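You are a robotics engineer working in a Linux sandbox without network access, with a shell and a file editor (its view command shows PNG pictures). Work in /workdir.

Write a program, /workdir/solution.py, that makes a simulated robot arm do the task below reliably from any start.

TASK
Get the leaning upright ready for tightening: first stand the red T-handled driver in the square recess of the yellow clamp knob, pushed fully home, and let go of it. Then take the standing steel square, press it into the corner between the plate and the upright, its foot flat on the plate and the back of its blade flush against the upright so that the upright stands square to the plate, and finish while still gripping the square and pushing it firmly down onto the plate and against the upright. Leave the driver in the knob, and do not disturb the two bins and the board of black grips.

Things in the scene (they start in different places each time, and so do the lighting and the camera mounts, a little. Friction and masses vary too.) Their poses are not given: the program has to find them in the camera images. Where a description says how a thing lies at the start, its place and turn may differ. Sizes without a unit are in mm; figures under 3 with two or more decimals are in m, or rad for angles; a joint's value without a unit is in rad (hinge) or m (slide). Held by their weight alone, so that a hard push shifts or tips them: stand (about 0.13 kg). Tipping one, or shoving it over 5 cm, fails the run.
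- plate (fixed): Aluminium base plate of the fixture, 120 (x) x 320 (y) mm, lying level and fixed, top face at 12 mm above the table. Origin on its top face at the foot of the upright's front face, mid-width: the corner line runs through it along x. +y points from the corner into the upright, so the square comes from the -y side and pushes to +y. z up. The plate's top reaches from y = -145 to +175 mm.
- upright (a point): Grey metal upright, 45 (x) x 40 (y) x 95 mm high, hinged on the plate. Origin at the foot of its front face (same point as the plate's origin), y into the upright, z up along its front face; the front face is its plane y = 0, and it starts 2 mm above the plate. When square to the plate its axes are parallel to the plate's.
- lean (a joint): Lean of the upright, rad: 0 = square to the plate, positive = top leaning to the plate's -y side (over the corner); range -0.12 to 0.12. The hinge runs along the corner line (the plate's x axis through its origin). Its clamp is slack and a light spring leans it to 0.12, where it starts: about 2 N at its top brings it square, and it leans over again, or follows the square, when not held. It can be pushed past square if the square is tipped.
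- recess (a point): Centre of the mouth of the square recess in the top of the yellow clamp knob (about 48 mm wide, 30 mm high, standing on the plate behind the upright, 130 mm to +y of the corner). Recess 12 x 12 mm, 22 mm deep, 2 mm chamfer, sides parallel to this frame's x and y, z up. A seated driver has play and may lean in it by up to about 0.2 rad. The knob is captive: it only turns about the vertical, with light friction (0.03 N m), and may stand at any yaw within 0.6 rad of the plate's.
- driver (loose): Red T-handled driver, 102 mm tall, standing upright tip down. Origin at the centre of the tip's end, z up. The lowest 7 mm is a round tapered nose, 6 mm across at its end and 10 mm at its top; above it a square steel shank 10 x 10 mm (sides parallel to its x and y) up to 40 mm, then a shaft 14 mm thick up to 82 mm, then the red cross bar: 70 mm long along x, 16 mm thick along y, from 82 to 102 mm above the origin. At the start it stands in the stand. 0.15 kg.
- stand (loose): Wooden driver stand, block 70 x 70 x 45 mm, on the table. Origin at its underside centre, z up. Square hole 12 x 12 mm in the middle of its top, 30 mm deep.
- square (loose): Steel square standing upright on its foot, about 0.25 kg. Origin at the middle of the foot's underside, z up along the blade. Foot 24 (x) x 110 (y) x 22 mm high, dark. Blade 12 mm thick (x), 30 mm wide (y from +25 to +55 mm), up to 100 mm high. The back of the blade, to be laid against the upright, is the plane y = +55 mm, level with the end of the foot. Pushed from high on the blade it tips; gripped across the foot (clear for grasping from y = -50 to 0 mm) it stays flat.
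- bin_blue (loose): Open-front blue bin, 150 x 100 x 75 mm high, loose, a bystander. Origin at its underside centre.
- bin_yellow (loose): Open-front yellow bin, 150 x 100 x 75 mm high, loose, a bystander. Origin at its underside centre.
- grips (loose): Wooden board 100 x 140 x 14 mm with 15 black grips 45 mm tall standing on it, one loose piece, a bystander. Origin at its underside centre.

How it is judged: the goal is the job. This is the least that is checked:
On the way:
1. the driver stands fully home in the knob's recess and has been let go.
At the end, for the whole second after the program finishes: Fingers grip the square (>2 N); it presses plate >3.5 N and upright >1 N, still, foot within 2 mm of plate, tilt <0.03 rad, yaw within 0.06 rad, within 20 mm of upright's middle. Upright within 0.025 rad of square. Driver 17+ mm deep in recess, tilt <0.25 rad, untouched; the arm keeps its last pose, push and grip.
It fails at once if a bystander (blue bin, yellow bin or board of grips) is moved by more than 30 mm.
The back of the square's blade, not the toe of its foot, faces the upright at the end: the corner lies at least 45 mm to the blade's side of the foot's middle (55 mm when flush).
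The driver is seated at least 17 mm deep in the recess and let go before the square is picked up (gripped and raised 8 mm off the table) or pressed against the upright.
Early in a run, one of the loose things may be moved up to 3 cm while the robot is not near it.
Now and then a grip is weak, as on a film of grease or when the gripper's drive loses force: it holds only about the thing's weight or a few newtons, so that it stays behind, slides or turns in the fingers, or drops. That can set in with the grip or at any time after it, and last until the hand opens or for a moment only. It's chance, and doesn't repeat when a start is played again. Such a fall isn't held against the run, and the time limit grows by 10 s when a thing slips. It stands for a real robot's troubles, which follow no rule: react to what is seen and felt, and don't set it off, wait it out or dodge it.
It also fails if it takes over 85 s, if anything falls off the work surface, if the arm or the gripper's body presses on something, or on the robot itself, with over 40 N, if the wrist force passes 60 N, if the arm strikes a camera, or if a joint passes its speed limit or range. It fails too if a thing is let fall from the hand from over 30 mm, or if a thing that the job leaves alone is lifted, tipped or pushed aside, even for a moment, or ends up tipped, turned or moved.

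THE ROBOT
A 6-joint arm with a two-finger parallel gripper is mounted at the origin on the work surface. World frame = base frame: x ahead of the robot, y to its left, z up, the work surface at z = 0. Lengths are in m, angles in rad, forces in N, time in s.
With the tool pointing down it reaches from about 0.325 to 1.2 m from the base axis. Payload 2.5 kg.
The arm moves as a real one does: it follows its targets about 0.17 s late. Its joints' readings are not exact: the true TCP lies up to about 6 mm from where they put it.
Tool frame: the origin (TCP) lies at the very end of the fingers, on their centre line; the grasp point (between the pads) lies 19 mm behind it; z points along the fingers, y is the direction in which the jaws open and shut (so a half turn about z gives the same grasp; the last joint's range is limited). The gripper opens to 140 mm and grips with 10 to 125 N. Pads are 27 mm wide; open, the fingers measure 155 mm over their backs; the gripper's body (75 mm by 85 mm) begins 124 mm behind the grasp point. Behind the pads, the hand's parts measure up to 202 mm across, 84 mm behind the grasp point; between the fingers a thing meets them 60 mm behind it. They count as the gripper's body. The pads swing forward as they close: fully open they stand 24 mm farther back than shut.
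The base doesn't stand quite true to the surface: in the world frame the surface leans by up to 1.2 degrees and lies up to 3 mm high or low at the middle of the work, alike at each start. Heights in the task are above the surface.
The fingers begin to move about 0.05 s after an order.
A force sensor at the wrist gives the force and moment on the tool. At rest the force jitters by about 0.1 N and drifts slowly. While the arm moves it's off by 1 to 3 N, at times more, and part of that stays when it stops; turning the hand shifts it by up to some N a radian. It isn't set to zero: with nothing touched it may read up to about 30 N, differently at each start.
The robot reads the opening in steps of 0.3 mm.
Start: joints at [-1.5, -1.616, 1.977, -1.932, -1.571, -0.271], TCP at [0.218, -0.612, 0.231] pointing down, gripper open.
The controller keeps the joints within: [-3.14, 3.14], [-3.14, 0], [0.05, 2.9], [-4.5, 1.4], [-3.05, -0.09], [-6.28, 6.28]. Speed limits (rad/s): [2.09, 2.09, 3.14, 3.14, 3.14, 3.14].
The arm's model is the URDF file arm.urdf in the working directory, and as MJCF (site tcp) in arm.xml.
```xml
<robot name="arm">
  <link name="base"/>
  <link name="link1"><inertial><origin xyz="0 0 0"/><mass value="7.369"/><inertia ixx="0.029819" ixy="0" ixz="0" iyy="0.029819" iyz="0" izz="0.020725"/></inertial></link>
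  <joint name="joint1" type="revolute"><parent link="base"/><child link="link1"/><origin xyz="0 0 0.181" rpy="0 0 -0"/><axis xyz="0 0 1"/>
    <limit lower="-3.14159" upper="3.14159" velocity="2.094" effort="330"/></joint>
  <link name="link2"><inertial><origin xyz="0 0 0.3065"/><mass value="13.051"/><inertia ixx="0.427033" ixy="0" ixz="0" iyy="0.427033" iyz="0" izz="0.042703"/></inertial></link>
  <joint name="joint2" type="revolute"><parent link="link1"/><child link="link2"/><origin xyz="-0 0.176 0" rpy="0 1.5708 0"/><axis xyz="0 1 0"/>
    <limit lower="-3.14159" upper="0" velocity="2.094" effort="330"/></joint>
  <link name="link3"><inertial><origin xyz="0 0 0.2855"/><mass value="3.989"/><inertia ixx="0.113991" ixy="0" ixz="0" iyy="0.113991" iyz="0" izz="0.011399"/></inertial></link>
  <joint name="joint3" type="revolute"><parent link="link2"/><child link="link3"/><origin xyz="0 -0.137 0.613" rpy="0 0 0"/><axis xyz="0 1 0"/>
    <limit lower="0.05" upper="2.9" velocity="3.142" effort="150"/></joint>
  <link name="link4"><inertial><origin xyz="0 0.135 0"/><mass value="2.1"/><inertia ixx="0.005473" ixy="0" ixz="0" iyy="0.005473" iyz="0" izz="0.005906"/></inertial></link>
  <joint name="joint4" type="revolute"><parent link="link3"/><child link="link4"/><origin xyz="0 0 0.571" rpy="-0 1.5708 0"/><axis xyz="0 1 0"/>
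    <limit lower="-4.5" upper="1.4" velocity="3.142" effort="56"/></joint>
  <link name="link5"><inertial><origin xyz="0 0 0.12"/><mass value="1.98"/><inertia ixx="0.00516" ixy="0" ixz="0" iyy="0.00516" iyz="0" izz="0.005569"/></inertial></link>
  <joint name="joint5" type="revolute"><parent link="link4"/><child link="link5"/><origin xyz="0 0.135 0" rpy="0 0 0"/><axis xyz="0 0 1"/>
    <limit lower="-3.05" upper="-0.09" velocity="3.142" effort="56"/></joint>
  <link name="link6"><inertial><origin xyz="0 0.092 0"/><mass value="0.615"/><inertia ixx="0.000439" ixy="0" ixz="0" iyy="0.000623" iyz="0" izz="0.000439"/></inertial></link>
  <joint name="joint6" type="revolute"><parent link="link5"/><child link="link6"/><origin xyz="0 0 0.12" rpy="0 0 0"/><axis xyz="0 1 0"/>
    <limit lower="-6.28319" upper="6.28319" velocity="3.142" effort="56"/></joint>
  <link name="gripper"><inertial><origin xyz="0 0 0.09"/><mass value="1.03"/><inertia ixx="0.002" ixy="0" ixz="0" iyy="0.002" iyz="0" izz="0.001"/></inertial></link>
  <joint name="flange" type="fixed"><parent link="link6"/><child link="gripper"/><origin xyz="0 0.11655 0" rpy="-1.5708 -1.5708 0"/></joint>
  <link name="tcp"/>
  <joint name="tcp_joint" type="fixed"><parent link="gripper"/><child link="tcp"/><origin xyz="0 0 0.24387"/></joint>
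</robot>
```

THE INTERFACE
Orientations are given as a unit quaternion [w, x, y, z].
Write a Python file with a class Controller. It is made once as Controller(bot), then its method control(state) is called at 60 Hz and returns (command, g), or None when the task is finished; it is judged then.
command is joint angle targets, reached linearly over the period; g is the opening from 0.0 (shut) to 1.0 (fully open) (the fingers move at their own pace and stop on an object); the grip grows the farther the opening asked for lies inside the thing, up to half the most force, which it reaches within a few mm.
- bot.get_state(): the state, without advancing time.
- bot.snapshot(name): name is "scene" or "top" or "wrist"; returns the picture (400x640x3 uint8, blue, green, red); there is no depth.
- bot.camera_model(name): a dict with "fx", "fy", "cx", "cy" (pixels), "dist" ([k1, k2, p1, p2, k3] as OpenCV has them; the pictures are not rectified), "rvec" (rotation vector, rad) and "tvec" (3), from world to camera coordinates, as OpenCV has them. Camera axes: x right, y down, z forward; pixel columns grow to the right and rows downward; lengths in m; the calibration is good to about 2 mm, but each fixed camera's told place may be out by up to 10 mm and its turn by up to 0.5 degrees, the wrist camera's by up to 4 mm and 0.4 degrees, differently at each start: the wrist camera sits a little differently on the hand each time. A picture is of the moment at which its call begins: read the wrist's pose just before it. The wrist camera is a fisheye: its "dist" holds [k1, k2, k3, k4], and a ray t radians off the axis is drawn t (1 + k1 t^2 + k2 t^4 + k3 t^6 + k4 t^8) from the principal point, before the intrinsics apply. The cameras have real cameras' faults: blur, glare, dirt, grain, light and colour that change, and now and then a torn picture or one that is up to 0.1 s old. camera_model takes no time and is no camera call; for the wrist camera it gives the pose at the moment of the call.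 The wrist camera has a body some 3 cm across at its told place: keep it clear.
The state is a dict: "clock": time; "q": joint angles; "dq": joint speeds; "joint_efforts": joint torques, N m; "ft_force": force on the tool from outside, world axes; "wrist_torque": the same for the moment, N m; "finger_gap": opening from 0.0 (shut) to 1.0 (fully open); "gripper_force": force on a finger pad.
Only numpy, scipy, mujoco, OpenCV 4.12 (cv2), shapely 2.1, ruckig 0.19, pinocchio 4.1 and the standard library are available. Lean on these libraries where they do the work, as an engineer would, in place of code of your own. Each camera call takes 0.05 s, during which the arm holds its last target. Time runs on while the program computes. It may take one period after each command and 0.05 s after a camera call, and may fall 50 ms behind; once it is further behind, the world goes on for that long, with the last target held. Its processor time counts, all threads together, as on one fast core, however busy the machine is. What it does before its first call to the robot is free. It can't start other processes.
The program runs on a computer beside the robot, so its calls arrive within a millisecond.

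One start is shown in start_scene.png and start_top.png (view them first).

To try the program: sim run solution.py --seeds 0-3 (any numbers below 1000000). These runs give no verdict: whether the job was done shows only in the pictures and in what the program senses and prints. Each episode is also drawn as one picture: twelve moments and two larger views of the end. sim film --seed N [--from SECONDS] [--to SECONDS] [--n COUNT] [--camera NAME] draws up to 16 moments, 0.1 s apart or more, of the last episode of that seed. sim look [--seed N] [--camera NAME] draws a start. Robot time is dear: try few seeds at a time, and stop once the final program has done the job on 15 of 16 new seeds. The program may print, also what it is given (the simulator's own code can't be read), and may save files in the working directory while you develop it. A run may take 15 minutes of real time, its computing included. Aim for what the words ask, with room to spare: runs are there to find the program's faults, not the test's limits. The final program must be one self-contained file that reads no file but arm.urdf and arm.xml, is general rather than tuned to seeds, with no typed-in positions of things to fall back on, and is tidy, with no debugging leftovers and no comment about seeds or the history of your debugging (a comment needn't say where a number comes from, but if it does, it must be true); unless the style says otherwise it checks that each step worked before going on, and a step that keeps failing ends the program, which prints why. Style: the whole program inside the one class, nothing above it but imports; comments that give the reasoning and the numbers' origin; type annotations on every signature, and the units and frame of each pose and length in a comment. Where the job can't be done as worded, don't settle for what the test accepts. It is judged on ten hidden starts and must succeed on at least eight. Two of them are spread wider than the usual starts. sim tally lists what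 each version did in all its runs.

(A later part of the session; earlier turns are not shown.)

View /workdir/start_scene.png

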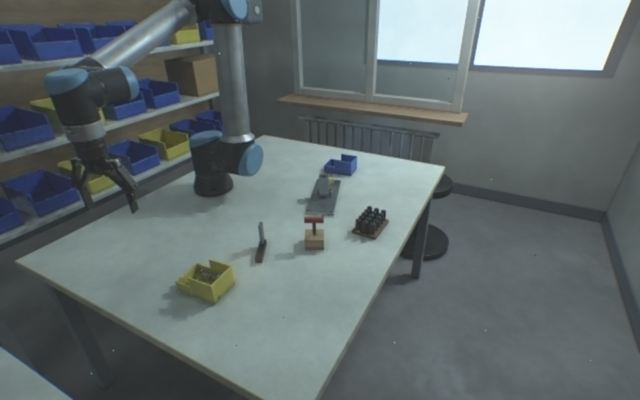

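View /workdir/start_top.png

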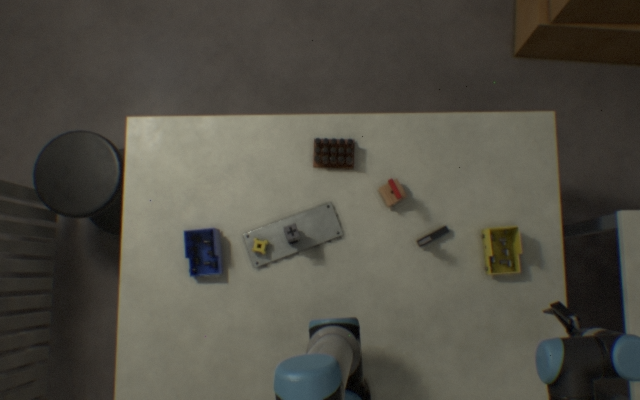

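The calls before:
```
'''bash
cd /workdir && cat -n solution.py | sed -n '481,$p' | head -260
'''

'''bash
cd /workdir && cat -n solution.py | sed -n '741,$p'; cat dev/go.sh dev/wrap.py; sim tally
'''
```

```text
   481	            if (np.linalg.inv(square) @ self.target)[2, 3] > 0.010:
   482	                raise self.Retry("the fingers were blocked on the way down")
   483	            yield from self._move(self._raised(self.target, 0.003), 0.1)
   484	        yield from self._close_on(self.FOOT_WIDTH)
   485	        # Closing centres and turns it; its pitch is still that of the surface it rests on.
   486	        view = self._look()
   487	        square, _ = self._fit(view, self.square_parts, [square], (0.002, 0.002, 0.001, 0, 0.003, 0.03))
   488	        return np.linalg.inv(view.tool) @ square
   489	
   490	    def _square_trouble(self) -> str:
   491	        if not self._holds(self.FOOT_WIDTH):
   492	            return "it has dropped"
   493	        return "the grip has weakened" if self._grip_is_weak() else ""
   494	
   495	    def _check_square(self, view: View, held: np.ndarray) -> None:
   496	        """Raises Retry unless the square sits in the fingers as it was gripped (held, tool frame)."""
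   497	        if trouble := self._square_trouble():
   498	            raise self.Retry(trouble)
   499	        seen, support = self._fit(view, self.square_parts, [view.tool @ held], (0.0005, 0.002, 0.002, 0.03, 0.005, 0.005),
   500	                                  self.FOOT_GRIP)
   501	        change = np.linalg.inv(view.tool @ held) @ seen
   502	        slid = np.linalg.norm(self._apply(change, self.FOOT_GRIP) - self.FOOT_GRIP)
   503	        # Held fast, it still seems to move by up to 2 mm and 0.02 rad.
   504	        if support < 0.45 or slid > 0.0035 or abs(self._turn_of(change)[0]) > 0.045:
   505	            raise self.Retry("it has moved in the fingers")
   506	
   507	    def _carry_square(self, held: np.ndarray) -> Steps:
   508	        """Brings the heel to 20 mm before the corner, 8 mm clear of the upright's overhanging top.
   509	
   510	        A weak grip lets the heavy blade end swing down, where it would catch on the plate's edge. So
   511	        the grip is looked at after the lift, again just before that edge, and before coming down.
   512	        """
   513	        goal = self.plate @ self._pose((0, -self.HEEL - 0.02, 0))
   514	        start = self.target @ held
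   515	        height, route = self._route(start, goal)
   516	
   517	        def carry(place: np.ndarray, level: float, speed: float, look: bool) -> Generator[None, None, None]:
   518	            pose = self._level(place[:3, 3], self._yaw_of(place), level) @ np.linalg.inv(held)
   519	            yield from self._move(pose, speed, look, self._square_trouble)
   520	            if look:
   521	                self._check_square(self._look(), held)
   522	
   523	        yield from carry(start, self.LOW_CARRY, 0.1, True)
   524	        if height > self.LOW_CARRY:
   525	            yield from carry(start, height, 0.2, False)
   526	        near_plate = self._footprint(self.plate, self.plate_corners).buffer(0.012)
   527	        speed = 0.22
   528	        for a, b in itertools.pairwise([start] + route):
   529	            way = self._way(a, b, 40)
   530	            over = [near_plate.intersects(self._footprint(pose, self.square_parts[0].corners)) for pose in way]
   531	            if height == self.LOW_CARRY and any(over):
   532	                if not over[0]:
   533	                    yield from carry(way[over.index(True) - 1], height, speed, True)
   534	                speed = 0.12
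   535	            yield from carry(b, height, speed, b is goal and height > self.LOW_CARRY)
   536	        yield from carry(goal, self.PLATE_TOP + 0.006, 0.1, True)
   537	
   538	    def _way(self, start: np.ndarray, end: np.ndarray, count: int) -> list[np.ndarray]:
   539	        """Poses along a straight, evenly turning move between two level poses."""
   540	        turn = self._yaw_of(np.linalg.inv(start) @ end)
   541	        return [self._pose(share * (end - start)[:3, 3]) @ start @ self._pose(turn=(0, 0, share * turn))
   542	                for share in np.linspace(0, 1, count)]
   543	
   544	    def _route(self, start: np.ndarray, goal: np.ndarray) -> tuple[float, list[np.ndarray]]:
   545	        """Chooses the foot's carrying height and the square's poses on the way, at most one before the goal.
   546	
   547	        Low is best, where a slip leaves it standing. If no low way is
   548	        free it goes over the bins (75 mm) and has only the upright and the driver to avoid.
   549	        """
   550	        body = self._box((-24, -55, 0), (24, 55, 0))  # the foot with the fingers' backs
   551	        others = self.bystanders.difference(self.stand.buffer(0.025)).buffer(-0.01).buffer(0.01)
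   552	        # m of clearance; the bystanders were only seen from afar, and may have been moved since.
   553	        obstacles = [(self._footprint(self.plate, self.fixture_corners), 0.005), (self.stand, 0.015), (others, 0.04)]
   554	        turn = self._yaw_of(np.linalg.inv(start) @ goal)
   555	        middle = (start[:3, 3] + goal[:3, 3]) / 2
   556	        routes = [[goal]] + [[self._level(middle + (x, y, 0), self._yaw_of(start) + share * turn, 0), goal]
   557	                             for x, y in itertools.product(np.arange(-0.24, 0.25, 0.03), repeat=2) for share in (0, 1)
   558	                             if np.linalg.norm(middle[:2] + (x, y)) > 0.37]
   559	        lengths = [np.linalg.norm(np.diff([pose[:2, 3] for pose in [start] + route], axis=0), axis=1).sum()
   560	                   for route in routes]
   561	
   562	        def free(route: list[np.ndarray], shape: shapely.Geometry, margin: float) -> bool:
   563	            if shape.is_empty:
   564	                return True
   565	            # Something that is already closer at either end must only not be closed in on.
   566	            least = min(margin, *(shape.distance(self._footprint(end, body)) - 0.001 for end in (start, goal)))
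   567	            return all(shape.distance(self._footprint(pose, body)) > max(least, 0)
   568	                       for a, b in itertools.pairwise([start] + route) for pose in self._way(a, b, 14)[1:])
   569	
   570	        for height, avoided in ((self.LOW_CARRY, obstacles), (0.09, obstacles[:1])):
   571	            for index in np.argsort(np.round(lengths, 4), kind="stable")[:250]:
   572	                if all(free(routes[index], *obstacle) for obstacle in avoided):
   573	                    return height, routes[index]
   574	        return self.CLEAR_HEIGHT, [goal]
   575	
   576	    def _press_square(self, held: np.ndarray) -> Steps:
   577	        """Feels for the plate, slides into the corner just above it, then loads both faces."""
   578	        up, ahead = self._up(), self.plate[:3, 1]
   579	        view = self._look()
   580	        # The cross, seen now and once more when pushed up, tells the upright's lean whatever the arm's errors.
   581	        plate, support = self._fit(view, self._leaning_cross(), [self.plate], (0.002, 0.002, 0.0005, 0, 0, 0),
   582	                                   hidden_by=self._placed(view.tool @ held, self.square_parts))
   583	        plate = plate if support > 0.5 else self.plate
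   584	        zero = self._force()
   585	        for _ in range(3):
   586	            # The probe ends before the fingertips, 5 mm above the sole, could be taken for it.
   587	            clearance = (np.linalg.inv(plate) @ self.target @ held)[2, 3]
   588	            if not (yield from self._probe(-up, clearance + 0.004, 0.006, 3, zero)):
   589	                raise self.Retry("the foot was not felt on the plate")
   590	            yield from self._wait(0.15)
   591	            landed = self._tool()[:3, 3] @ up
   592	            # Off the plate, no friction masks the upright's force.
   593	            yield from self._move(self._raised(self.target, 0.001), 0.05, False, self._square_trouble)
   594	            to_corner = -self._apply(np.linalg.inv(plate) @ self.target @ held, (0, self.HEEL, 0))[1]
   595	            # The upright's spring gives about 2 N, so 5 N is the heel at the hinge.
   596	            if not (yield from self._probe(ahead, to_corner + 0.004, 0.01, 5, zero)):
   597	                raise self.Retry("the corner was not felt")
   598	            yield from self._press(-self.PUSH_AHEAD * ahead, zero, 0.6)
   599	            yield from self._press(self.PUSH_DOWN * up - self.PUSH_AHEAD * ahead, zero, 3.0)
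   600	            yield from self._wait(0.3)
   601	            view = self._look()
   602	            cross, support = self._fit(view, self.cross_parts, [plate @ self._pose(turn=(lean, 0, 0)) for lean in (0, -0.06, 0.06)],
   603	                                       (0, 0, 0, 0.05, 0, 0))
   604	            lean = self._turn_of(np.linalg.inv(plate) @ cross)[0]
   605	            heel = self._apply(np.linalg.inv(plate) @ view.tool @ held, (0, self.HEEL, 0))  # m, plate's frame
   606	            yield from self._wait(0.15)
   607	            force = self._force() - zero
   608	            if trouble := self._square_trouble():
   609	                raise self.Retry(trouble)
   610	            if force @ up < 0.7 * self.PUSH_DOWN or -force @ ahead < 0.7 * self.PUSH_AHEAD:
   611	                raise self.Retry("the push did not last")
   612	            if landed - self._tool()[:3, 3] @ up > 0.002:  # the fingertips may be bearing the load
   613	                raise self.Retry("the fingers slid down the foot")
   614	            if abs(heel[1]) > 0.004 or support < 0.4 or abs(lean) > 0.07:
   615	                raise self.Retry("the blade is not seen flush in the corner")
   616	            if abs(lean) < 0.012:  # half of what the task allows
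   617	                return
   618	            # The square is pitched in the hand by as much as the upright leans: back off and correct that.
   619	            held = held @ self._about(self.FOOT_GRIP, self._pose(turn=(lean, 0, 0)))
   620	            yield from self._move(self._raised(self._pose(-0.004 * ahead) @ self._tool(), 0.003), 0.05)
   621	            yield from self._move(plate @ self._pose((0, -self.HEEL - 0.005, 0.004)) @ np.linalg.inv(held), 0.05)
   622	        raise self.Retry("the upright does not come square")
   623	
   624	    # ------------------------------------------------------------------- motion
   625	
   626	    def _fk(self, q: np.ndarray) -> np.ndarray:
   627	        """The TCP's pose for joint angles q."""
   628	        self.data.qpos[:] = q
   629	        mujoco.mj_kinematics(self.model, self.data)
   630	        pose = np.eye(4)
   631	        pose[:3, :3], pose[:3, 3] = self.data.site("tcp").xmat.reshape(3, 3), self.data.site("tcp").xpos
   632	        return pose
   633	
   634	    def _ik(self, goal: np.ndarray, q: np.ndarray) -> np.ndarray:
   635	        """Joint angles near q that put the TCP at goal, by damped Newton steps."""
   636	        jacobian = np.zeros((6, 6))
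   637	        low, high = self.model.jnt_range.T
   638	        for _ in range(30):
   639	            pose = self._fk(q)
   640	            error = np.r_[goal[:3, 3] - pose[:3, 3], self._turn_of(goal[:3, :3] @ pose[:3, :3].T)]
   641	            if np.abs(error).max() < 2e-6 and np.all((q > low + 0.02) & (q < high - 0.02)):
   642	                return q
   643	            mujoco.mj_comPos(self.model, self.data)
   644	            mujoco.mj_jacSite(self.model, self.data, jacobian[:3], jacobian[3:], self.model.site("tcp").id)
   645	            q = q + np.linalg.solve(jacobian.T @ jacobian + 1e-6 * np.eye(6), jacobian.T @ error)
   646	        raise self.Failure(f"the arm cannot reach {goal[:3, 3].round(3)}")
   647	
   648	    def _tool(self) -> np.ndarray:
   649	        """The TCP's measured pose."""
   650	        return self._fk(self.state["q"])
   651	
   652	    def _force(self, samples: int = 8) -> np.ndarray:
   653	        """N, world axes. The sensor is not zeroed, so only differences from a reading at rest are used."""
   654	        return np.mean(self.forces[-samples:], axis=0)
   655	
   656	    def _command(self, goal: np.ndarray) -> Steps:
   657	        """Steps the TCP to a pose close by; in several periods if a joint would pass 80 % of its speed limit."""
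   658	        start, step = self.q, self._ik(goal, self.q) - self.q
   659	        count = int(np.abs(step / self.JOINT_SPEED).max() / self.DT / 0.8) + 1
   660	        self.target = goal
   661	        for i in range(1, count + 1):
   662	            self.q = start + step * i / count
   663	            yield
   664	
   665	    def _wait(self, seconds: float) -> Steps:
   666	        for _ in range(round(seconds / self.DT)):
   667	            yield
   668	
   669	    def _settle(self) -> Steps:
   670	        """Waits until the arm has caught up, then for the 0.1 s that a picture may be old."""
   671	        for _ in range(40):
   672	            yield
   673	            if np.abs(self.state["q"] - self.q).max() < 4e-4:
   674	                break
   675	        yield from self._wait(0.1)
   676	
   677	    def _move(self, goal: np.ndarray, speed: float = 0.5, settle: bool = True,
   678	              watch: Callable[[], str] | None = None) -> Steps:
   679	        """Moves the TCP straight to goal (speed in m/s). Stops if it hits something, or if watch names a trouble."""
   680	        start, zero = self.target, self._force()
   681	        shift = goal[:3, 3] - start[:3, 3]
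   682	        # The hand's yaw is kept in -2 .. 4.28 rad, which keeps the last joint within its range.
   683	        first, last = ((self._ahead_yaw(pose, np.pi / 2) + 2) % (2 * np.pi) for pose in (start, goal))
   684	        tilt = self._turn_of(np.linalg.inv(start) @ self._pose(turn=(0, 0, first - last)) @ goal)
   685	        # Turns are timed as the path of a point 0.25 m off the axis, tilts as that of the wrist, 0.36 m back.
   686	        length = max(np.linalg.norm(shift), 0.25 * abs(last - first), 0.36 * np.linalg.norm(tilt), 1e-4)
   687	        problem, profile = ruckig.InputParameter(1), ruckig.Trajectory(1)
   688	        problem.target_position = [length]
   689	        problem.max_velocity, problem.max_acceleration, problem.max_jerk = [speed], [2.5 * speed], [20 * speed]
   690	        ruckig.Ruckig(1).calculate(problem, profile)
   691	        for t in np.arange(self.DT, profile.duration + self.DT, self.DT):
   692	            done = profile.at_time(min(t, profile.duration))[0][0] / length
   693	            pose = self._pose(turn=(0, 0, done * (last - first))) @ start @ self._pose(turn=done * tilt)
   694	            pose[:3, 3] = start[:3, 3] + done * shift
   695	            yield from self._command(pose)
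   696	            # Moving and turning upset the sensor by several N; 18 N is a collision. The order goes back to the arm's place.
   697	            hit = np.linalg.norm(self._force(1) - zero) > 18
   698	            if hit:
   699	                self.q = np.array(self.state["q"])
   700	                self.target = self._fk(self.q)
   701	            trouble = "the hand or its load hit something" if hit else watch() if watch else ""
   702	            if trouble:
   703	                yield from self._settle()
   704	                raise self.Retry(trouble)
   705	        if settle:
   706	            yield from self._settle()
   707	
   708	    def _rise(self) -> Steps:
   709	        """Lifts the hand straight up until it clears everything."""
   710	        rise = self.CLEAR_HEIGHT - self._height(self.target[:3, 3])
   711	        if rise > 0.001:
   712	            yield from self._move(self._raised(self.target, rise), 0.3, settle=False)
   713	
   714	    def _travel(self, goal: np.ndarray) -> Steps:
   715	        yield from self._rise()
   716	        yield from self._move(goal)
   717	
   718	    def _probe(self, direction: np.ndarray, distance: float, speed: float, limit: float,
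   719	               zero: np.ndarray, give: float = 0.0) -> Steps:
   720	        """Moves along direction (world axes) until resisted by limit N; returns whether it was.
   721	
   722	        Sideways forces over 0.5 N, the sensor's noise at these speeds, are given way to at give m/s per N.
   723	        """
   724	        start, pace, overrun = self.target[:3, 3], 0.0, 0.0
   725	        while overrun < 0.3:  # s, for the lagging arm to cover the distance too
   726	            force = self._force(2) - zero
   727	            if -force @ direction > limit:
   728	                lead = max((self.target - self._tool())[:3, 3] @ direction, 0)
   729	                yield from self._command(self._pose(-lead * direction) @ self.target)
   730	                return True
   731	            left = max(distance - (self.target[:3, 3] - start) @ direction, 0)
   732	            pace = min(speed, pace + 0.2 * self.DT, left / self.DT)
   733	            overrun += self.DT * (left < 1e-6)
   734	            side = force - (force @ direction) * direction
   735	            side *= 1 - 0.5 / max(np.linalg.norm(side), 0.5)
   736	            yield from self._command(self._pose((pace * direction + give * side) * self.DT) @ self.target)
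   737	        return False
   738	
   739	    def _press(self, wanted: np.ndarray, zero: np.ndarray, seconds: float) -> Steps:
   740	        """Servos the force on the tool until it is within 1.2 N of wanted (N, world axes), or the time is up.
```

```text
   741	
   742	        The arm yields by about 1 mm to 22 N downwards, so 0.2 mm/s per N closes the loop just slower than its lag.
   743	        """
   744	        for _ in range(round(seconds / self.DT)):
   745	            if np.linalg.norm(self._force() - zero - wanted) < 1.2:
   746	                return
   747	            pace = np.clip(0.0002 * (self._force(2) - zero - wanted), -0.003, 0.003)
   748	            yield from self._command(self._pose(pace * self.DT) @ self.target)
   749	
   750	    def _open(self, gap: float) -> Steps:
   751	        self.gap = gap
   752	        for _ in range(60):
   753	            yield
   754	            if abs(self.state["finger_gap"] * self.OPENING - gap) < 0.001:
   755	                break
   756	
   757	    def _close_on(self, width: float) -> Steps:
   758	        """Closes gently (50 mm/s) to 8 mm inside a thing width m wide, which gives the full grip."""
   759	        opening = self.gap
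   760	        while self.gap > width - 0.008:
   761	            self.gap -= 0.05 * self.DT
   762	            yield
   763	        yield from self._wait(0.2)
   764	        if not self._holds(width):
   765	            yield from self._open(opening)
   766	            raise self.Retry("the fingers did not close on it")
   767	
   768	    def _holds(self, width: float) -> bool:
   769	        """Whether the pads have stopped on a thing width m wide. A firm grip reads about 3 mm less."""
   770	        return -0.0055 < self.state["finger_gap"] * self.OPENING - width < 0.004
   771	
   772	    def _grip_is_weak(self) -> bool:
   773	        """A sound grip reads 61 to 65 N, whatever its load."""
   774	        return self.state["gripper_force"] < 56
   775	
   776	    def _set_down(self, distance: float, gap: float) -> Steps:
   777	        """Lowers the hand by distance m, or until its load is borne, and opens it to gap m."""
   778	        yield from self._settle()
   779	        yield from self._probe(-self._up(), distance, 0.02, 5, self._force())
   780	        yield from self._open(gap)
   781	        yield from self._wait(0.2)
   782	
   783	    # ------------------------------------------------------------------- vision
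   784	
   785	    def _look(self, name: str = "wrist") -> View:
   786	        """Takes a picture, the arm at rest. The median of three removes a torn one and some grain."""
   787	        camera, state = self.bot.camera_model(name), self.bot.get_state()
   788	        a, b, c = (self.bot.snapshot(name) for _ in range(3))
   789	        return self._view(name, np.maximum(np.minimum(a, b), np.minimum(np.maximum(a, b), c)), camera, state)
   790	
   791	    def _view(self, name: str, image: np.ndarray, camera: dict[str, Any], state: dict[str, Any]) -> View:
   792	        # The brightest greys are the table: dividing by them takes out the light's strength and colour.
   793	        sample = image[::4, ::4].reshape(-1, 3).astype(np.float32)
   794	        white = np.median(sample[np.argsort(sample.min(axis=1))[int(0.7 * len(sample)):]], axis=0)
   795	        balanced = cv2.GaussianBlur(image / np.maximum(white, 1), (0, 0), 0.7)
   796	        blue, green, red = cv2.split(balanced)
   797	        total = blue + green + red + 0.15
   798	        # Red is not divided by the brightness, or the bar's dim mirror image in the pads would count as bar.
   799	        cues = {"red": 1.5 * np.minimum(red - green, red - 2 * green + blue),
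   800	                "yellow": 4 * (np.minimum(green, red) - blue) / total,
   801	                "wood": 4 * (red - blue) / total,
   802	                "dark": -2 * np.sqrt(total / 3),
   803	                "any": 2 * np.sqrt(balanced + 0.05)}
   804	        matrix = np.array([[camera["fx"], 0, camera["cx"]], [0, camera["fy"], camera["cy"]], [0, 0, 1]])
   805	        return self.View(image, cues, matrix, np.array(camera["dist"]),
   806	                         np.linalg.inv(self._pose(camera["tvec"], camera["rvec"])), np.array(state["q"]),
   807	                         self._fk(state["q"]), state["finger_gap"] * self.OPENING, name == "wrist")
   808	
   809	    def _camera(self, view: View) -> np.ndarray:
   810	        """The camera's pose."""
   811	        return view.told @ self.mount_fix if view.on_wrist else view.told
   812	
   813	    @staticmethod
   814	    def _pixels(view: View, points: np.ndarray) -> np.ndarray:
   815	        """Pixels of points given in the camera's frame (m)."""
   816	        if view.on_wrist:
   817	            return cv2.fisheye.distortPoints((points[:, :2] / points[:, 2:])[None], view.matrix, view.dist)[0]
   818	        return cv2.projectPoints(points, np.zeros(3), np.zeros(3), view.matrix, view.dist)[0][:, 0]
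   819	
   820	    def _project(self, view: View, points: np.ndarray) -> np.ndarray:
   821	        """Pixels of points given in the world frame (m)."""
   822	        return self._pixels(view, self._apply(np.linalg.inv(self._camera(view)), points))
   823	
   824	    def _calibrate(self, view: View) -> bool:
   825	        """Finds how the wrist camera really sits from where the pads appear; returns whether they were found."""
   826	        camera = self._camera(view)
   827	        seen, support = self._fit(view, self._hand_parts(view.gap), [view.tool], (0.003, 0.003, 0.003, 0.001, 0.001, 0.004),
   828	                                  self._apply(np.linalg.inv(view.tool), camera[:3, 3]), hand_hides=False, reach=14)
   829	        if support > 0.55:
   830	            self.mount_fix = np.linalg.inv(view.told) @ view.tool @ np.linalg.inv(seen) @ camera
   831	        return support > 0.55
   832	
   833	    def _flatten(self, view: View, image: np.ndarray, frame: np.ndarray, span: float, cell: float) -> np.ndarray:
   834	        """Resamples image onto frame's x-y plane: span m to each side, cell m a pixel."""
   835	        size = 2 * round(span / cell) + 1
   836	        ticks = ((np.arange(48) + 0.5) * size / 48 - size / 2) * cell  # a coarse grid, then interpolated
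   837	        x, y = np.meshgrid(ticks, ticks)
   838	        pixels = self._project(view, self._apply(frame, np.c_[x.ravel(), y.ravel(), np.zeros(x.size)]))
   839	        grid = cv2.resize(pixels.reshape(48, 48, 2).astype(np.float32), (size, size))
   840	        return cv2.remap(image, grid, None, cv2.INTER_LINEAR, borderValue=float(np.median(image[::4, ::4])))
   841	
   842	    def _spot(self, top: View, cue: str, size: tuple[float, float], height: float) -> list[np.ndarray]:
   843	        """_search over the top picture, without what is out of reach or is the robot itself."""
   844	        centre = top.told[:3, 3] - top.told[:3, 2] * top.told[2, 3] / top.told[2, 2]
   845	        self._fk(top.q)
   846	        joints = self._apply(np.linalg.inv(top.told), np.vstack([self.data.xpos, top.tool[:3, 3]]))  # m, camera's frame
   847	        # No part of the arm is more than 0.12 m from the line through its joints.
   848	        discs = shapely.buffer(shapely.points(self._pixels(top, joints)), 0.12 * top.matrix[0, 0] / joints[:, 2])
   849	        arm = shapely.union_all(shapely.convex_hull(shapely.union(discs[:-1], discs[1:])))
   850	        return [pose for pose in self._search(top, cue, size, height, centre, 0.7, 20)
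   851	                if 0.3 < np.linalg.norm(pose[:2, 3]) < 1.1 and not shapely.contains_xy(arm, self._project(top, pose[None, :3, 3]))[0]]
   852	
   853	    def _search(self, view: View, cue: str, size: tuple[float, float], height: float,
   854	                centre: np.ndarray, span: float, count: int = 1) -> list[np.ndarray]:
   855	        """Poses, best first, of level rectangles (size in m, x by y) that stand out from their surroundings.
   856	
   857	        They are sought at the given height, within span m of centre (world frame).
   858	        """
   859	        image, cell = view.cues[cue], 0.002 if view.on_wrist else 0.004
   860	        if view.on_wrist:
   861	            hand = np.zeros(image.shape, np.uint8)
   862	            for part in self._hand_in(view):
   863	                cv2.fillConvexPoly(hand, cv2.convexHull(self._project(view, part.corners).astype(np.int32)), 1)
   864	            image = np.where(cv2.dilate(hand, self._disc(13)), np.median(image[::4, ::4]), image)
   865	        frame = self._level(centre, 0, height)
   866	        flat = self._flatten(view, image, frame, span, cell)
   867	        middle = (len(flat) // 2, len(flat) // 2)
   868	        wide, long, band = (round(side / cell) for side in (*size, 0.01))
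   869	        across, along = (wide + band) // 2 + 1, (long + band) // 2 + 1
   870	        best, best_yaw = np.full(flat.shape, -np.inf, np.float32), np.zeros(flat.shape)
   871	        for degrees in range(0, 180, 6):
   872	            turn = cv2.getRotationMatrix2D(middle, degrees, 1)
   873	            turned = cv2.warpAffine(flat, turn, flat.shape, borderMode=cv2.BORDER_REPLICATE)
   874	            sides, ends = cv2.blur(turned, (band, long)), cv2.blur(turned, (wide, band))
   875	            beside = [np.roll(sides, across, 1), np.roll(sides, -across, 1), np.roll(ends, along, 0), np.roll(ends, -along, 0)]
   876	            # Counting the worst side extra rejects the rims of larger things. A bar's ends are spared that.
   877	            worst = np.max(beside[:2] if long > wide else beside, axis=0)
   878	            score = cv2.blur(turned, (wide, long)) - (worst + np.mean(beside, axis=0)) / 2
   879	            score = cv2.warpAffine(score, turn, flat.shape, flags=cv2.INTER_LINEAR | cv2.WARP_INVERSE_MAP)
   880	            best_yaw[score > best] = np.radians(degrees)
   881	            best = np.maximum(best, score)
   882	        found = []
   883	        for _ in range(count):
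   884	            u, v = cv2.minMaxLoc(best)[3]
   885	            found.append(frame @ self._pose(((u - middle[0]) * cell, (v - middle[1]) * cell, 0), (0, 0, best_yaw[v, u])))
   886	            cv2.circle(best, (u, v), round(0.05 / cell), -9, -1)
   887	        return found
   888	
   889	    def _fit(self, view: View, parts: Sequence[Part], guesses: Sequence[np.ndarray], slack: Sequence[float],
   890	             pivot: Sequence[float] = (0, 0, 0), hidden_by: Sequence[Part] = (), hand_hides: bool = True,
   891	             reach: float = 10) -> tuple[np.ndarray, float]:
   892	        """Moves a thing until its outline lies on the picture's edges: (pose, share of the outline found).
   893	
   894	        slack says how far a guess may be off: shifts (m) and turns about pivot (rad), both in the
   895	        thing's frame; 0 locks one. hidden_by is in the world frame; reach, in pixels, is the first search's.
   896	        """
   897	        to_camera = np.linalg.inv(self._camera(view))
   898	        covers = self._covered(view, list(hidden_by) + (self._hand_in(view) if hand_hides else []))
   899	        spread = np.diag(slack)[:, np.flatnonzero(slack)]
   900	
   901	        def moved(guess: np.ndarray, x: np.ndarray) -> np.ndarray:
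   902	            change = spread @ x
   903	            return guess @ self._about(pivot, self._pose(change[:3], change[3:]))
   904	
   905	        def refine(guess: np.ndarray, x: np.ndarray, reaches: Sequence[float]) -> tuple[float, np.ndarray, np.ndarray]:
   906	            def misfit(x: np.ndarray) -> np.ndarray:
   907	                pixels = self._pixels(view, self._apply(to_camera @ moved(guess, x), points))
   908	                miss = ((pixels - pixel) * normal).sum(axis=1) - offset
   909	                # Cauchy loss on the edges only: shadows and grain give false ones.
   910	                return np.r_[x, 0.6 * weight * soft * np.sign(miss) * np.sqrt(np.log1p((miss / soft) ** 2))]
   911	
   912	            for size in (*reaches, 3):
   913	                points, pixel, normal, cues = self._outline(view, parts, to_camera @ moved(guess, x), covers)
   914	                if len(points) < 25:
   915	                    return 0.0, guess, x
   916	                offset, weight = self._edges(view, pixel, normal, cues, size)
   917	                support, soft = float(np.mean(weight * (np.abs(offset) < 1.3))), size / 3
   918	                x = least_squares(misfit, x, max_nfev=4).x
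   919	            return support, guess, x
   920	
   921	        # Every guess gets a short try; the two best are finished.
   922	        tries = [refine(guess, np.zeros(spread.shape[1]), (reach, reach / 2)) for guess in guesses]
   923	        tries = [refine(*tries[i][1:], (4, 2, 2)) for i in np.argsort([-each[0] for each in tries])[:2]]
   924	        support, guess, x = tries[int(np.argmax([each[0] for each in tries]))]
   925	        return moved(guess, x), support
   926	
   927	    def _sweep(self, view: View, parts: Sequence[Part], guesses: Sequence[np.ndarray]) -> list[np.ndarray]:
   928	        """Slides each guess over the table, 20 mm to every side; returns the three poses that meet most edges."""
   929	        to_camera, covers = np.linalg.inv(self._camera(view)), self._covered(view, self._hand_in(view))
   930	        shifts = np.array(list(itertools.product(np.arange(-0.02, 0.021, 0.002), repeat=2))) @ self.plate[:3, :2].T
   931	        scores, poses = [], []
   932	        for guess in guesses:
   933	            points, _, normal, cues = (each[::3] for each in self._outline(view, parts, to_camera @ guess, covers))
   934	            hits = np.zeros((len(shifts), max(len(points), 1)))
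   935	            for cue in set(cues):
   936	                mine = cues == cue
   937	                moved = self._apply(guess, points[mine]) + shifts[:, None]
   938	                pixels = self._project(view, moved.reshape(-1, 3)).reshape(len(shifts), -1, 2)
   939	                hits[:, mine] = self._fall(view, cue, pixels - 2 * normal[mine], pixels + 2 * normal[mine])
   940	            score = np.clip(hits / 0.2, 0, 1).mean(axis=1)
   941	            scores.append(score.max())
   942	            poses.append(self._pose(shifts[score.argmax()]) @ guess)
   943	        return [poses[i] for i in np.argsort(scores)[-3:]]
   944	
   945	    def _hand_in(self, view: View) -> list[Part]:
   946	        """The hand's parts in the world frame."""
   947	        return self._placed(view.tool, self._hand_parts(view.gap))
   948	
   949	    def _covered(self, view: View, parts: Sequence[Part]) -> shapely.Geometry:
   950	        """The area, in undistorted pixels, hidden by parts given in the world frame."""
   951	        seen = self._placed(np.linalg.inv(self._camera(view)), parts)
   952	        area = shapely.union_all([self._silhouette(view, part.corners)[2] for part in seen])
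   953	        shapely.prepare(area)
   954	        return area
   955	
   956	    @staticmethod
   957	    def _silhouette(view: View, corners: np.ndarray) -> tuple[np.ndarray, np.ndarray, shapely.Polygon]:
   958	        """A convex part's outline (corners in the camera's frame, m).
   959	
   960	        Returns its closed ring of corners, the same in undistorted pixels, and that area with 2 pixels to spare.
< truncated lines 221-228 >
...y, np.ndarray]:
   969	        """Samples every 3 pixels the visible outline of a thing whose pose is in the camera's frame.
   970	
   971	        Returns the points (m, thing's frame), their pixels, the outward normals there, and their cues.
   972	        """
   973	        silhouettes = [self._silhouette(view, part.corners) for part in self._placed(pose, parts)]
   974	        points, tangents, cues = [], [], []
   975	        for part, (ring, flat, _) in zip(parts, silhouettes):
   976	            lengths = np.r_[0, np.cumsum(np.linalg.norm(np.diff(flat, axis=0), axis=1))]
   977	            along = np.arange(1.5, lengths[-1] if part.cue else 0, 3)
   978	            side = np.searchsorted(lengths, along) - 1
   979	            tangent = np.diff(ring, axis=0)[side]
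   980	            point = ring[side] + tangent * ((along - lengths[side]) / np.diff(lengths)[side])[:, None]
   981	            rays = point[:, :2] / point[:, 2:] * view.matrix[0, 0]
   982	            free = ~shapely.contains_xy(covers, rays)
   983	            for other, (_, _, area) in zip(parts, silhouettes):
   984	                if other is not part and other.layer >= part.layer:
   985	                    free &= ~shapely.contains_xy(area, rays)
   986	            points.append(point[free])
   987	            tangents.append(tangent[free])
   988	            cues += [part.cue] * int(free.sum())
   989	        point, tangent = np.vstack(points), np.vstack(tangents)
   990	        if not len(point):
   991	            return point, point[:, :2], point[:, :2], np.array(cues)
   992	        pixel = self._pixels(view, point)
   993	        normal = (self._pixels(view, point + 0.01 * tangent) - pixel)[:, ::-1] * (1, -1)
   994	        normal /= np.linalg.norm(normal, axis=1, keepdims=True)
   995	        inside = ((pixel > 4) & (pixel < np.array(view.image.shape[1::-1]) - 5)).all(axis=1)
   996	        return self._apply(np.linalg.inv(pose), point)[inside], pixel[inside], normal[inside], np.array(cues)[inside]
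   997	
   998	    @staticmethod
   999	    def _fall(view: View, cue: str, inner: np.ndarray, outer: np.ndarray) -> np.ndarray:
  1000	        """How much a cue falls from the inner pixels to the outer. For bare steel ("any") every change counts."""
  1001	        inside, outside = (cv2.remap(view.cues[cue], pixels.astype(np.float32), None, cv2.INTER_LINEAR,
  1002	                                     borderMode=cv2.BORDER_REPLICATE) for pixels in (inner, outer))
  1003	        return np.sqrt(np.mean((inside - outside) ** 2, axis=2)) if cue == "any" else inside - outside
  1004	
  1005	    def _edges(self, view: View, pixel: np.ndarray, normal: np.ndarray, cues: np.ndarray,
  1006	               reach: float) -> tuple[np.ndarray, np.ndarray]:
  1007	        """The best edge within reach pixels along each normal: its offset (pixels) and strength (0 to 1)."""
  1008	        steps = np.arange(-reach, reach + 0.01, 0.5)
  1009	        slope = np.zeros((len(pixel), len(steps)))
  1010	        for cue in set(cues):
  1011	            mine = cues == cue
  1012	            inner, outer = (pixel[mine, None] + (steps[:, None] + half) * normal[mine, None] for half in (-0.5, 0.5))
  1013	            slope[mine] = self._fall(view, cue, inner, outer)
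  1014	        peak = np.clip((slope * np.exp(-0.5 * (steps / reach) ** 2)).argmax(axis=1), 1, len(steps) - 2)
  1015	        before, top, after = (slope[np.arange(len(pixel)), peak + k] for k in (-1, 0, 1))
  1016	        between = np.clip(0.5 * (before - after) / np.minimum(before - 2 * top + after, -1e-6), -1, 1)
  1017	        return steps[peak] + 0.5 * between, np.clip(top / 0.06, 0, 1)
  1018	
  1019	    @staticmethod
  1020	    def _disc(pixels: int) -> np.ndarray:
  1021	        return cv2.getStructuringElement(cv2.MORPH_ELLIPSE, (pixels, pixels))
  1022	
  1023	    # ------------------------------------------------------------------- shapes
  1024	
  1025	    def _build_shapes(self) -> None:
  1026	        """Shapes in mm, each in its thing's frame.
  1027	
  1028	        They are the task's, except for the bar's rounded outline, the knob's lobes, the plate's
  1029	        screws and the cross on the upright, which were measured in wrist pictures.
  1030	        """
  1031	        box, post, part = self._box, self._post, self.Part
  1032	        low, high = np.array([-34.6, -7.7, 82]), np.array([34.6, 7.7, 102])
  1033	        bar = np.vstack([box(low + 2 * cut, high - 2 * cut) for cut in 1 - np.eye(3)])
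  1034	        self.driver_parts = [part(bar, "red", 3), part(post(0, 0, 7, 40, 82), "any", 2),
  1035	                             part(box((-5, -5, 7), (5, 5, 40)), "any", 1)]
  1036	        self.stand_parts = [part(box((-35, -35, 0), (35, 35, 45)), "wood", 0)]
  1037	        self.square_parts = [part(box((-12, -55, 0), (12, 55, 22)), "dark", 0),
  1038	                             part(box((-12, -55, 22), (12, 55, 22)), "dark", 1),
  1039	                             part(box((-6, 25, 22), (6, 55, 100)), "any", 2),
  1040	                             part(box((-6, 25, 100), (6, 55, 100)), "any", 3)]
  1041	        self.knob_parts = [part(box((-19, -19, -28), (19, 19, 0)), "yellow", 1)] + [
  1042	            part(post(x, y, 6.2, -28, -3), "yellow", 1) for x in (-17.6, 17.6) for y in (-17.6, 17.6)]
  1043	        self.screw_parts = [part(post(x, y, 4.9, 0.5), "dark", 0) for x in (-48.3, 48.3) for y in (-132, 160.5)]
  1044	        self.cross_parts = [part(box((-15, 16, 96.5), (15, 24, 96.5)), "dark", 2),
  1045	                            part(box((-4, 5, 96.5), (4, 35, 96.5)), "dark", 2)]
  1046	        self.plate_corners = box((-60, -145, 0), (60, 175, 0))
  1047	        self.fixture_corners = box((-35, -12, 0), (35, 175, 0))  # around the leaning upright and the seated driver
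  1048	
  1049	    def _leaning_cross(self) -> list[Part]:
  1050	        """The untouched upright's cross, in the plate's frame."""
  1051	        return self._placed(self._pose(turn=(self.START_LEAN, 0, 0)), self.cross_parts)
  1052	
  1053	    def _hand_parts(self, gap: float) -> list[Part]:
  1054	        """The pads, and rough hulls of the links behind them, in the tool frame, at an opening of gap m."""
  1055	        inner, tip = 500 * gap + 0.4, -1000 * self._setback(gap)  # mm
  1056	        pads = [self._box((-13.2, s * inner, tip - 65), (13.2, s * (inner + 7), tip)) for s in (-1, 1)]
  1057	        links = [np.vstack([self._box((-14, s * (inner + 10), tip - 68), (17, s * (inner + 40), tip - 48)),
  1058	                            self._box((-18, s * 8, -160), (20, s * 65, -159))]) for s in (-1, 1)]
  1059	        return [self.Part(pad, "dark", 0) for pad in pads] + [self.Part(link, "", 1) for link in links]
  1060	
  1061	    @staticmethod
  1062	    def _setback(gap: float) -> float:
  1063	        """m by which the fingertips stand behind the TCP: a 0.1 m arc through 0 when shut and 24 mm when open."""
  1064	        return float(0.1 * (0.9988 - np.sqrt(1 - ((gap / 2 - 0.0049) / 0.1) ** 2)))
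  1065	
  1066	    @staticmethod
  1067	    def _box(low: Sequence[float], high: Sequence[float]) -> np.ndarray:
  1068	        """Corners (m) of a box given in mm."""
  1069	        return np.array(list(itertools.product(*zip(low, high))), float) / 1000
  1070	
  1071	    @staticmethod
  1072	    def _post(x: float, y: float, radius: float, *levels: float) -> np.ndarray:
  1073	        """Corners (m) of circles at one or more levels of z, all given in mm."""
  1074	        angles = np.arange(16) * np.pi / 8
  1075	        return np.array([(x + radius * np.cos(a), y + radius * np.sin(a), z) for z in levels for a in angles]) / 1000
  1076	
  1077	    def _placed(self, pose: np.ndarray, parts: Sequence[Part]) -> list[Part]:
  1078	        return [part._replace(corners=self._apply(pose, part.corners)) for part in parts]
  1079	
  1080	    def _footprint(self, pose: np.ndarray, corners: np.ndarray) -> shapely.Polygon:
  1081	        """The shadow on the world's x-y plane (m) of a convex shape at pose."""
  1082	        return shapely.convex_hull(shapely.multipoints(self._apply(pose, corners)[:, :2]))
  1083	
  1084	    # -------------------------------------------------------------------- poses
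  1085	
  1086	    @staticmethod
  1087	    def _pose(shift: Sequence[float] = (0, 0, 0), turn: Sequence[float] = (0, 0, 0)) -> np.ndarray:
  1088	        """A pose from a position (m) and a rotation vector (rad)."""
  1089	        pose = np.eye(4)
  1090	        pose[:3, :3], pose[:3, 3] = cv2.Rodrigues(np.array(turn, float))[0], shift
  1091	        return pose
  1092	
  1093	    def _about(self, pivot: Sequence[float], change: np.ndarray) -> np.ndarray:
  1094	        """The same change, turning about pivot (m) rather than about the origin."""
  1095	        return self._pose(pivot) @ change @ self._pose(np.negative(pivot))
  1096	
  1097	    @staticmethod
  1098	    def _apply(pose: np.ndarray, points: Any) -> np.ndarray:
  1099	        return np.asarray(points) @ pose[:3, :3].T + pose[:3, 3]
  1100	
  1101	    @staticmethod
  1102	    def _turn_of(pose: np.ndarray) -> np.ndarray:
  1103	        return Rotation.from_matrix(pose[:3, :3]).as_rotvec()
  1104	
  1105	    @staticmethod
  1106	    def _yaw_of(pose: np.ndarray) -> float:
  1107	        """The heading of pose's x axis."""
  1108	        return float(np.arctan2(pose[1, 0], pose[0, 0]))
  1109	
  1110	    @staticmethod
  1111	    def _ahead_yaw(pose: np.ndarray, plus: float = 0.0) -> float:
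  1112	        """The heading of pose's y axis, plus an angle."""
  1113	        return float(np.arctan2(pose[1, 1], pose[0, 1])) + plus
  1114	
  1115	    def _nearest_yaw(self, yaw: float, period: float) -> float:
  1116	        """Of the yaws equal to yaw but for period, the one nearest the hand's yaw at the end of the job."""
  1117	        usual = self._ahead_yaw(self.plate)
  1118	        return usual + (yaw - usual + period / 2) % period - period / 2
  1119	
  1120	    def _up(self) -> np.ndarray:
  1121	        """The table's normal, world axes."""
  1122	        return self.plate[:3, 2]
  1123	
  1124	    def _height(self, point: np.ndarray) -> float:
  1125	        return float((point - self.plate[:3, 3]) @ self._up() + self.PLATE_TOP)
  1126	
  1127	    def _ground(self, point: np.ndarray) -> float:
  1128	        """The height of what lies under a world point: the plate or the table."""
  1129	        return self.PLATE_TOP * self._footprint(self.plate, self.plate_corners).contains(shapely.Point(point[:2]))
  1130	
  1131	    def _raised(self, pose: np.ndarray, rise: float) -> np.ndarray:
  1132	        return self._pose(rise * self._up()) @ pose
  1133	
  1134	    def _level(self, point: np.ndarray, yaw: float, height: float) -> np.ndarray:
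  1135	        """A pose level with the table, at the given height over or under a world point."""
  1136	        pose = self._pose(point, np.cross((0, 0, 1), self._up())) @ self._pose(turn=(0, 0, yaw))
  1137	        return self._raised(pose, height - self._height(point))
  1138	
  1139	    def _hand_at(self, point: np.ndarray, yaw: float, height: float, ahead: float = 0.0) -> np.ndarray:
  1140	        """A TCP pose pointing down, the camera's side towards yaw, with the world point ahead m that way."""
  1141	        return self._level(point, yaw, height) @ self._pose((-ahead, 0, 0), (np.pi, 0, 0))
cd /workdir; cat solution.py dev/wrap.py $2 > dev/run.py; sim run dev/run.py --seeds $1


import pickle as _pk, time as _tm
_Base = Controller
class Controller(_Base):
    def __init__(s, bot):
        s.shots=[]; s.log=[]; s.fits=[]; s.notes=[]; s.gw=None
        super().__init__(bot); s.tag=abs(int(s.state['ft_force'][0]*1000)); print('tag',s.tag)
    def _view(s,name,image,camera,state):
        v=super()._view(name,image,camera,state); v.idx=len(s.shots); s.shots.append(dict(name=name,im=image,cam=camera,st=state,label='%.1f'%state['clock'])); return v
    def _fit(s,view,parts,guesses,slack,*a,**k):
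        p,sup=super()._fit(view,parts,guesses,slack,*a,**k)
        import sys; who=sys._getframe(1).f_code.co_name
        s.fits.append(dict(who=who,idx=view.idx,parts=[tuple(x) for x in parts],guess=guesses[0],pose=p,sup=sup,mount=s.mount_fix,hand=k.get('hand_hides',True),hiding=[tuple(x) for x in k.get('hidden_by',())]))
        return p,sup
    def dump(s): _pk.dump((s.shots,s.log,s.fits,s.plate),open(f'dev/data/r_{s.tag}.pkl','wb'))
    def _rise(s):
        if len(s.shots)>3: s.dump()
        yield from super()._rise()
    def _route(s,a,b):
        t=_tm.process_time(); h,r=super()._route(a,b); print(' route',h,len(r),'%.2fs'%(_tm.process_time()-t)); return h,r
    def _probe(s,d,dist,sp,lim,z,give=0.0):
        r=yield from super()._probe(d,dist,sp,lim,z,give)
        if give: print(' t%.1f insert'%s.state['clock'],r,'tcp',(np.linalg.inv(s.plate)@s._tool())[:3,3]*1e3,'F',s._force(2)-z,'grip %.0f'%s.state['gripper_force'])
        s.zero=z
        return r
    def control(s,st):
        w=st['gripper_force']<56 and len(s.log)>12 and s.log[-12]['gripper_force']>56 and st['gripper_force']>0 and s.gap<=s.log[-12]['g']
        if w and not s.gw: print(' t%.1f weak %.0f'%(st['clock'],st['gripper_force']))
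        s.gw=w
        s.log.append(dict(st,cmd=s.q.copy(),g=s.gap,target=s.target))
        try: r=super().control(st)
        except Exception:
            import traceback; print(traceback.format_exc()); r=None
        if r is None:
            _pk.dump((s.shots,s.log,s.fits,s.plate),open(f'dev/data/r_{s.tag}.pkl','wb'))
            f=s.fits[-1]; print('tag',s.tag,'t',round(st['clock'],1),'lean',s._turn_of(np.linalg.inv(f['guess'])@f['pose'])[0].round(4),'F',s.plate[:3,:3].T@(s._force()-getattr(s,'zero',0)),'up',s.plate[:3,2]*1e3,'minsup',[(f['who'],round(f['sup'],2)) for f in s.fits if f['sup']<.75 and f['who']!='_recognise_square'])
        return r
np.set_printoptions(precision=1,suppress=True,linewidth=200)
version 1, dev/p0.py: 1 runs, on seeds 1; peak wrist force 0 N, highest fall 0 mm, largest shift of a thing to be left alone 0 mm
version 2, dev/p1.py: 2 runs, on seeds 1-2; peak wrist force 4 N, highest fall 0 mm, largest shift of a thing to be left alone 0 mm
version 3, dev/run.py: 1 runs, on seeds 2; peak wrist force 7 N, highest fall 9 mm, largest shift of a thing to be left alone 0 mm
version 4, dev/run.py: 2 runs, on seeds 2-3; peak wrist force 15 N, highest fall 0 mm, largest shift of a thing to be left alone 0 mm
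version 5, dev/run.py: 3 runs, on seeds 3-5; peak wrist force 16 N, highest fall 0 mm, largest shift of a thing to be left alone 0 mm
version 6, dev/run.py: 6 runs, on seeds 6-11; peak wrist force 62 N, highest fall 0 mm, largest shift of a thing to be left alone 0 mm
version 7, dev/run.py: 1 runs, on seeds 10; peak wrist force 17 N, highest fall 0 mm, largest shift of a thing to be left alone 0 mm
The program as it stands hasn't run.
```

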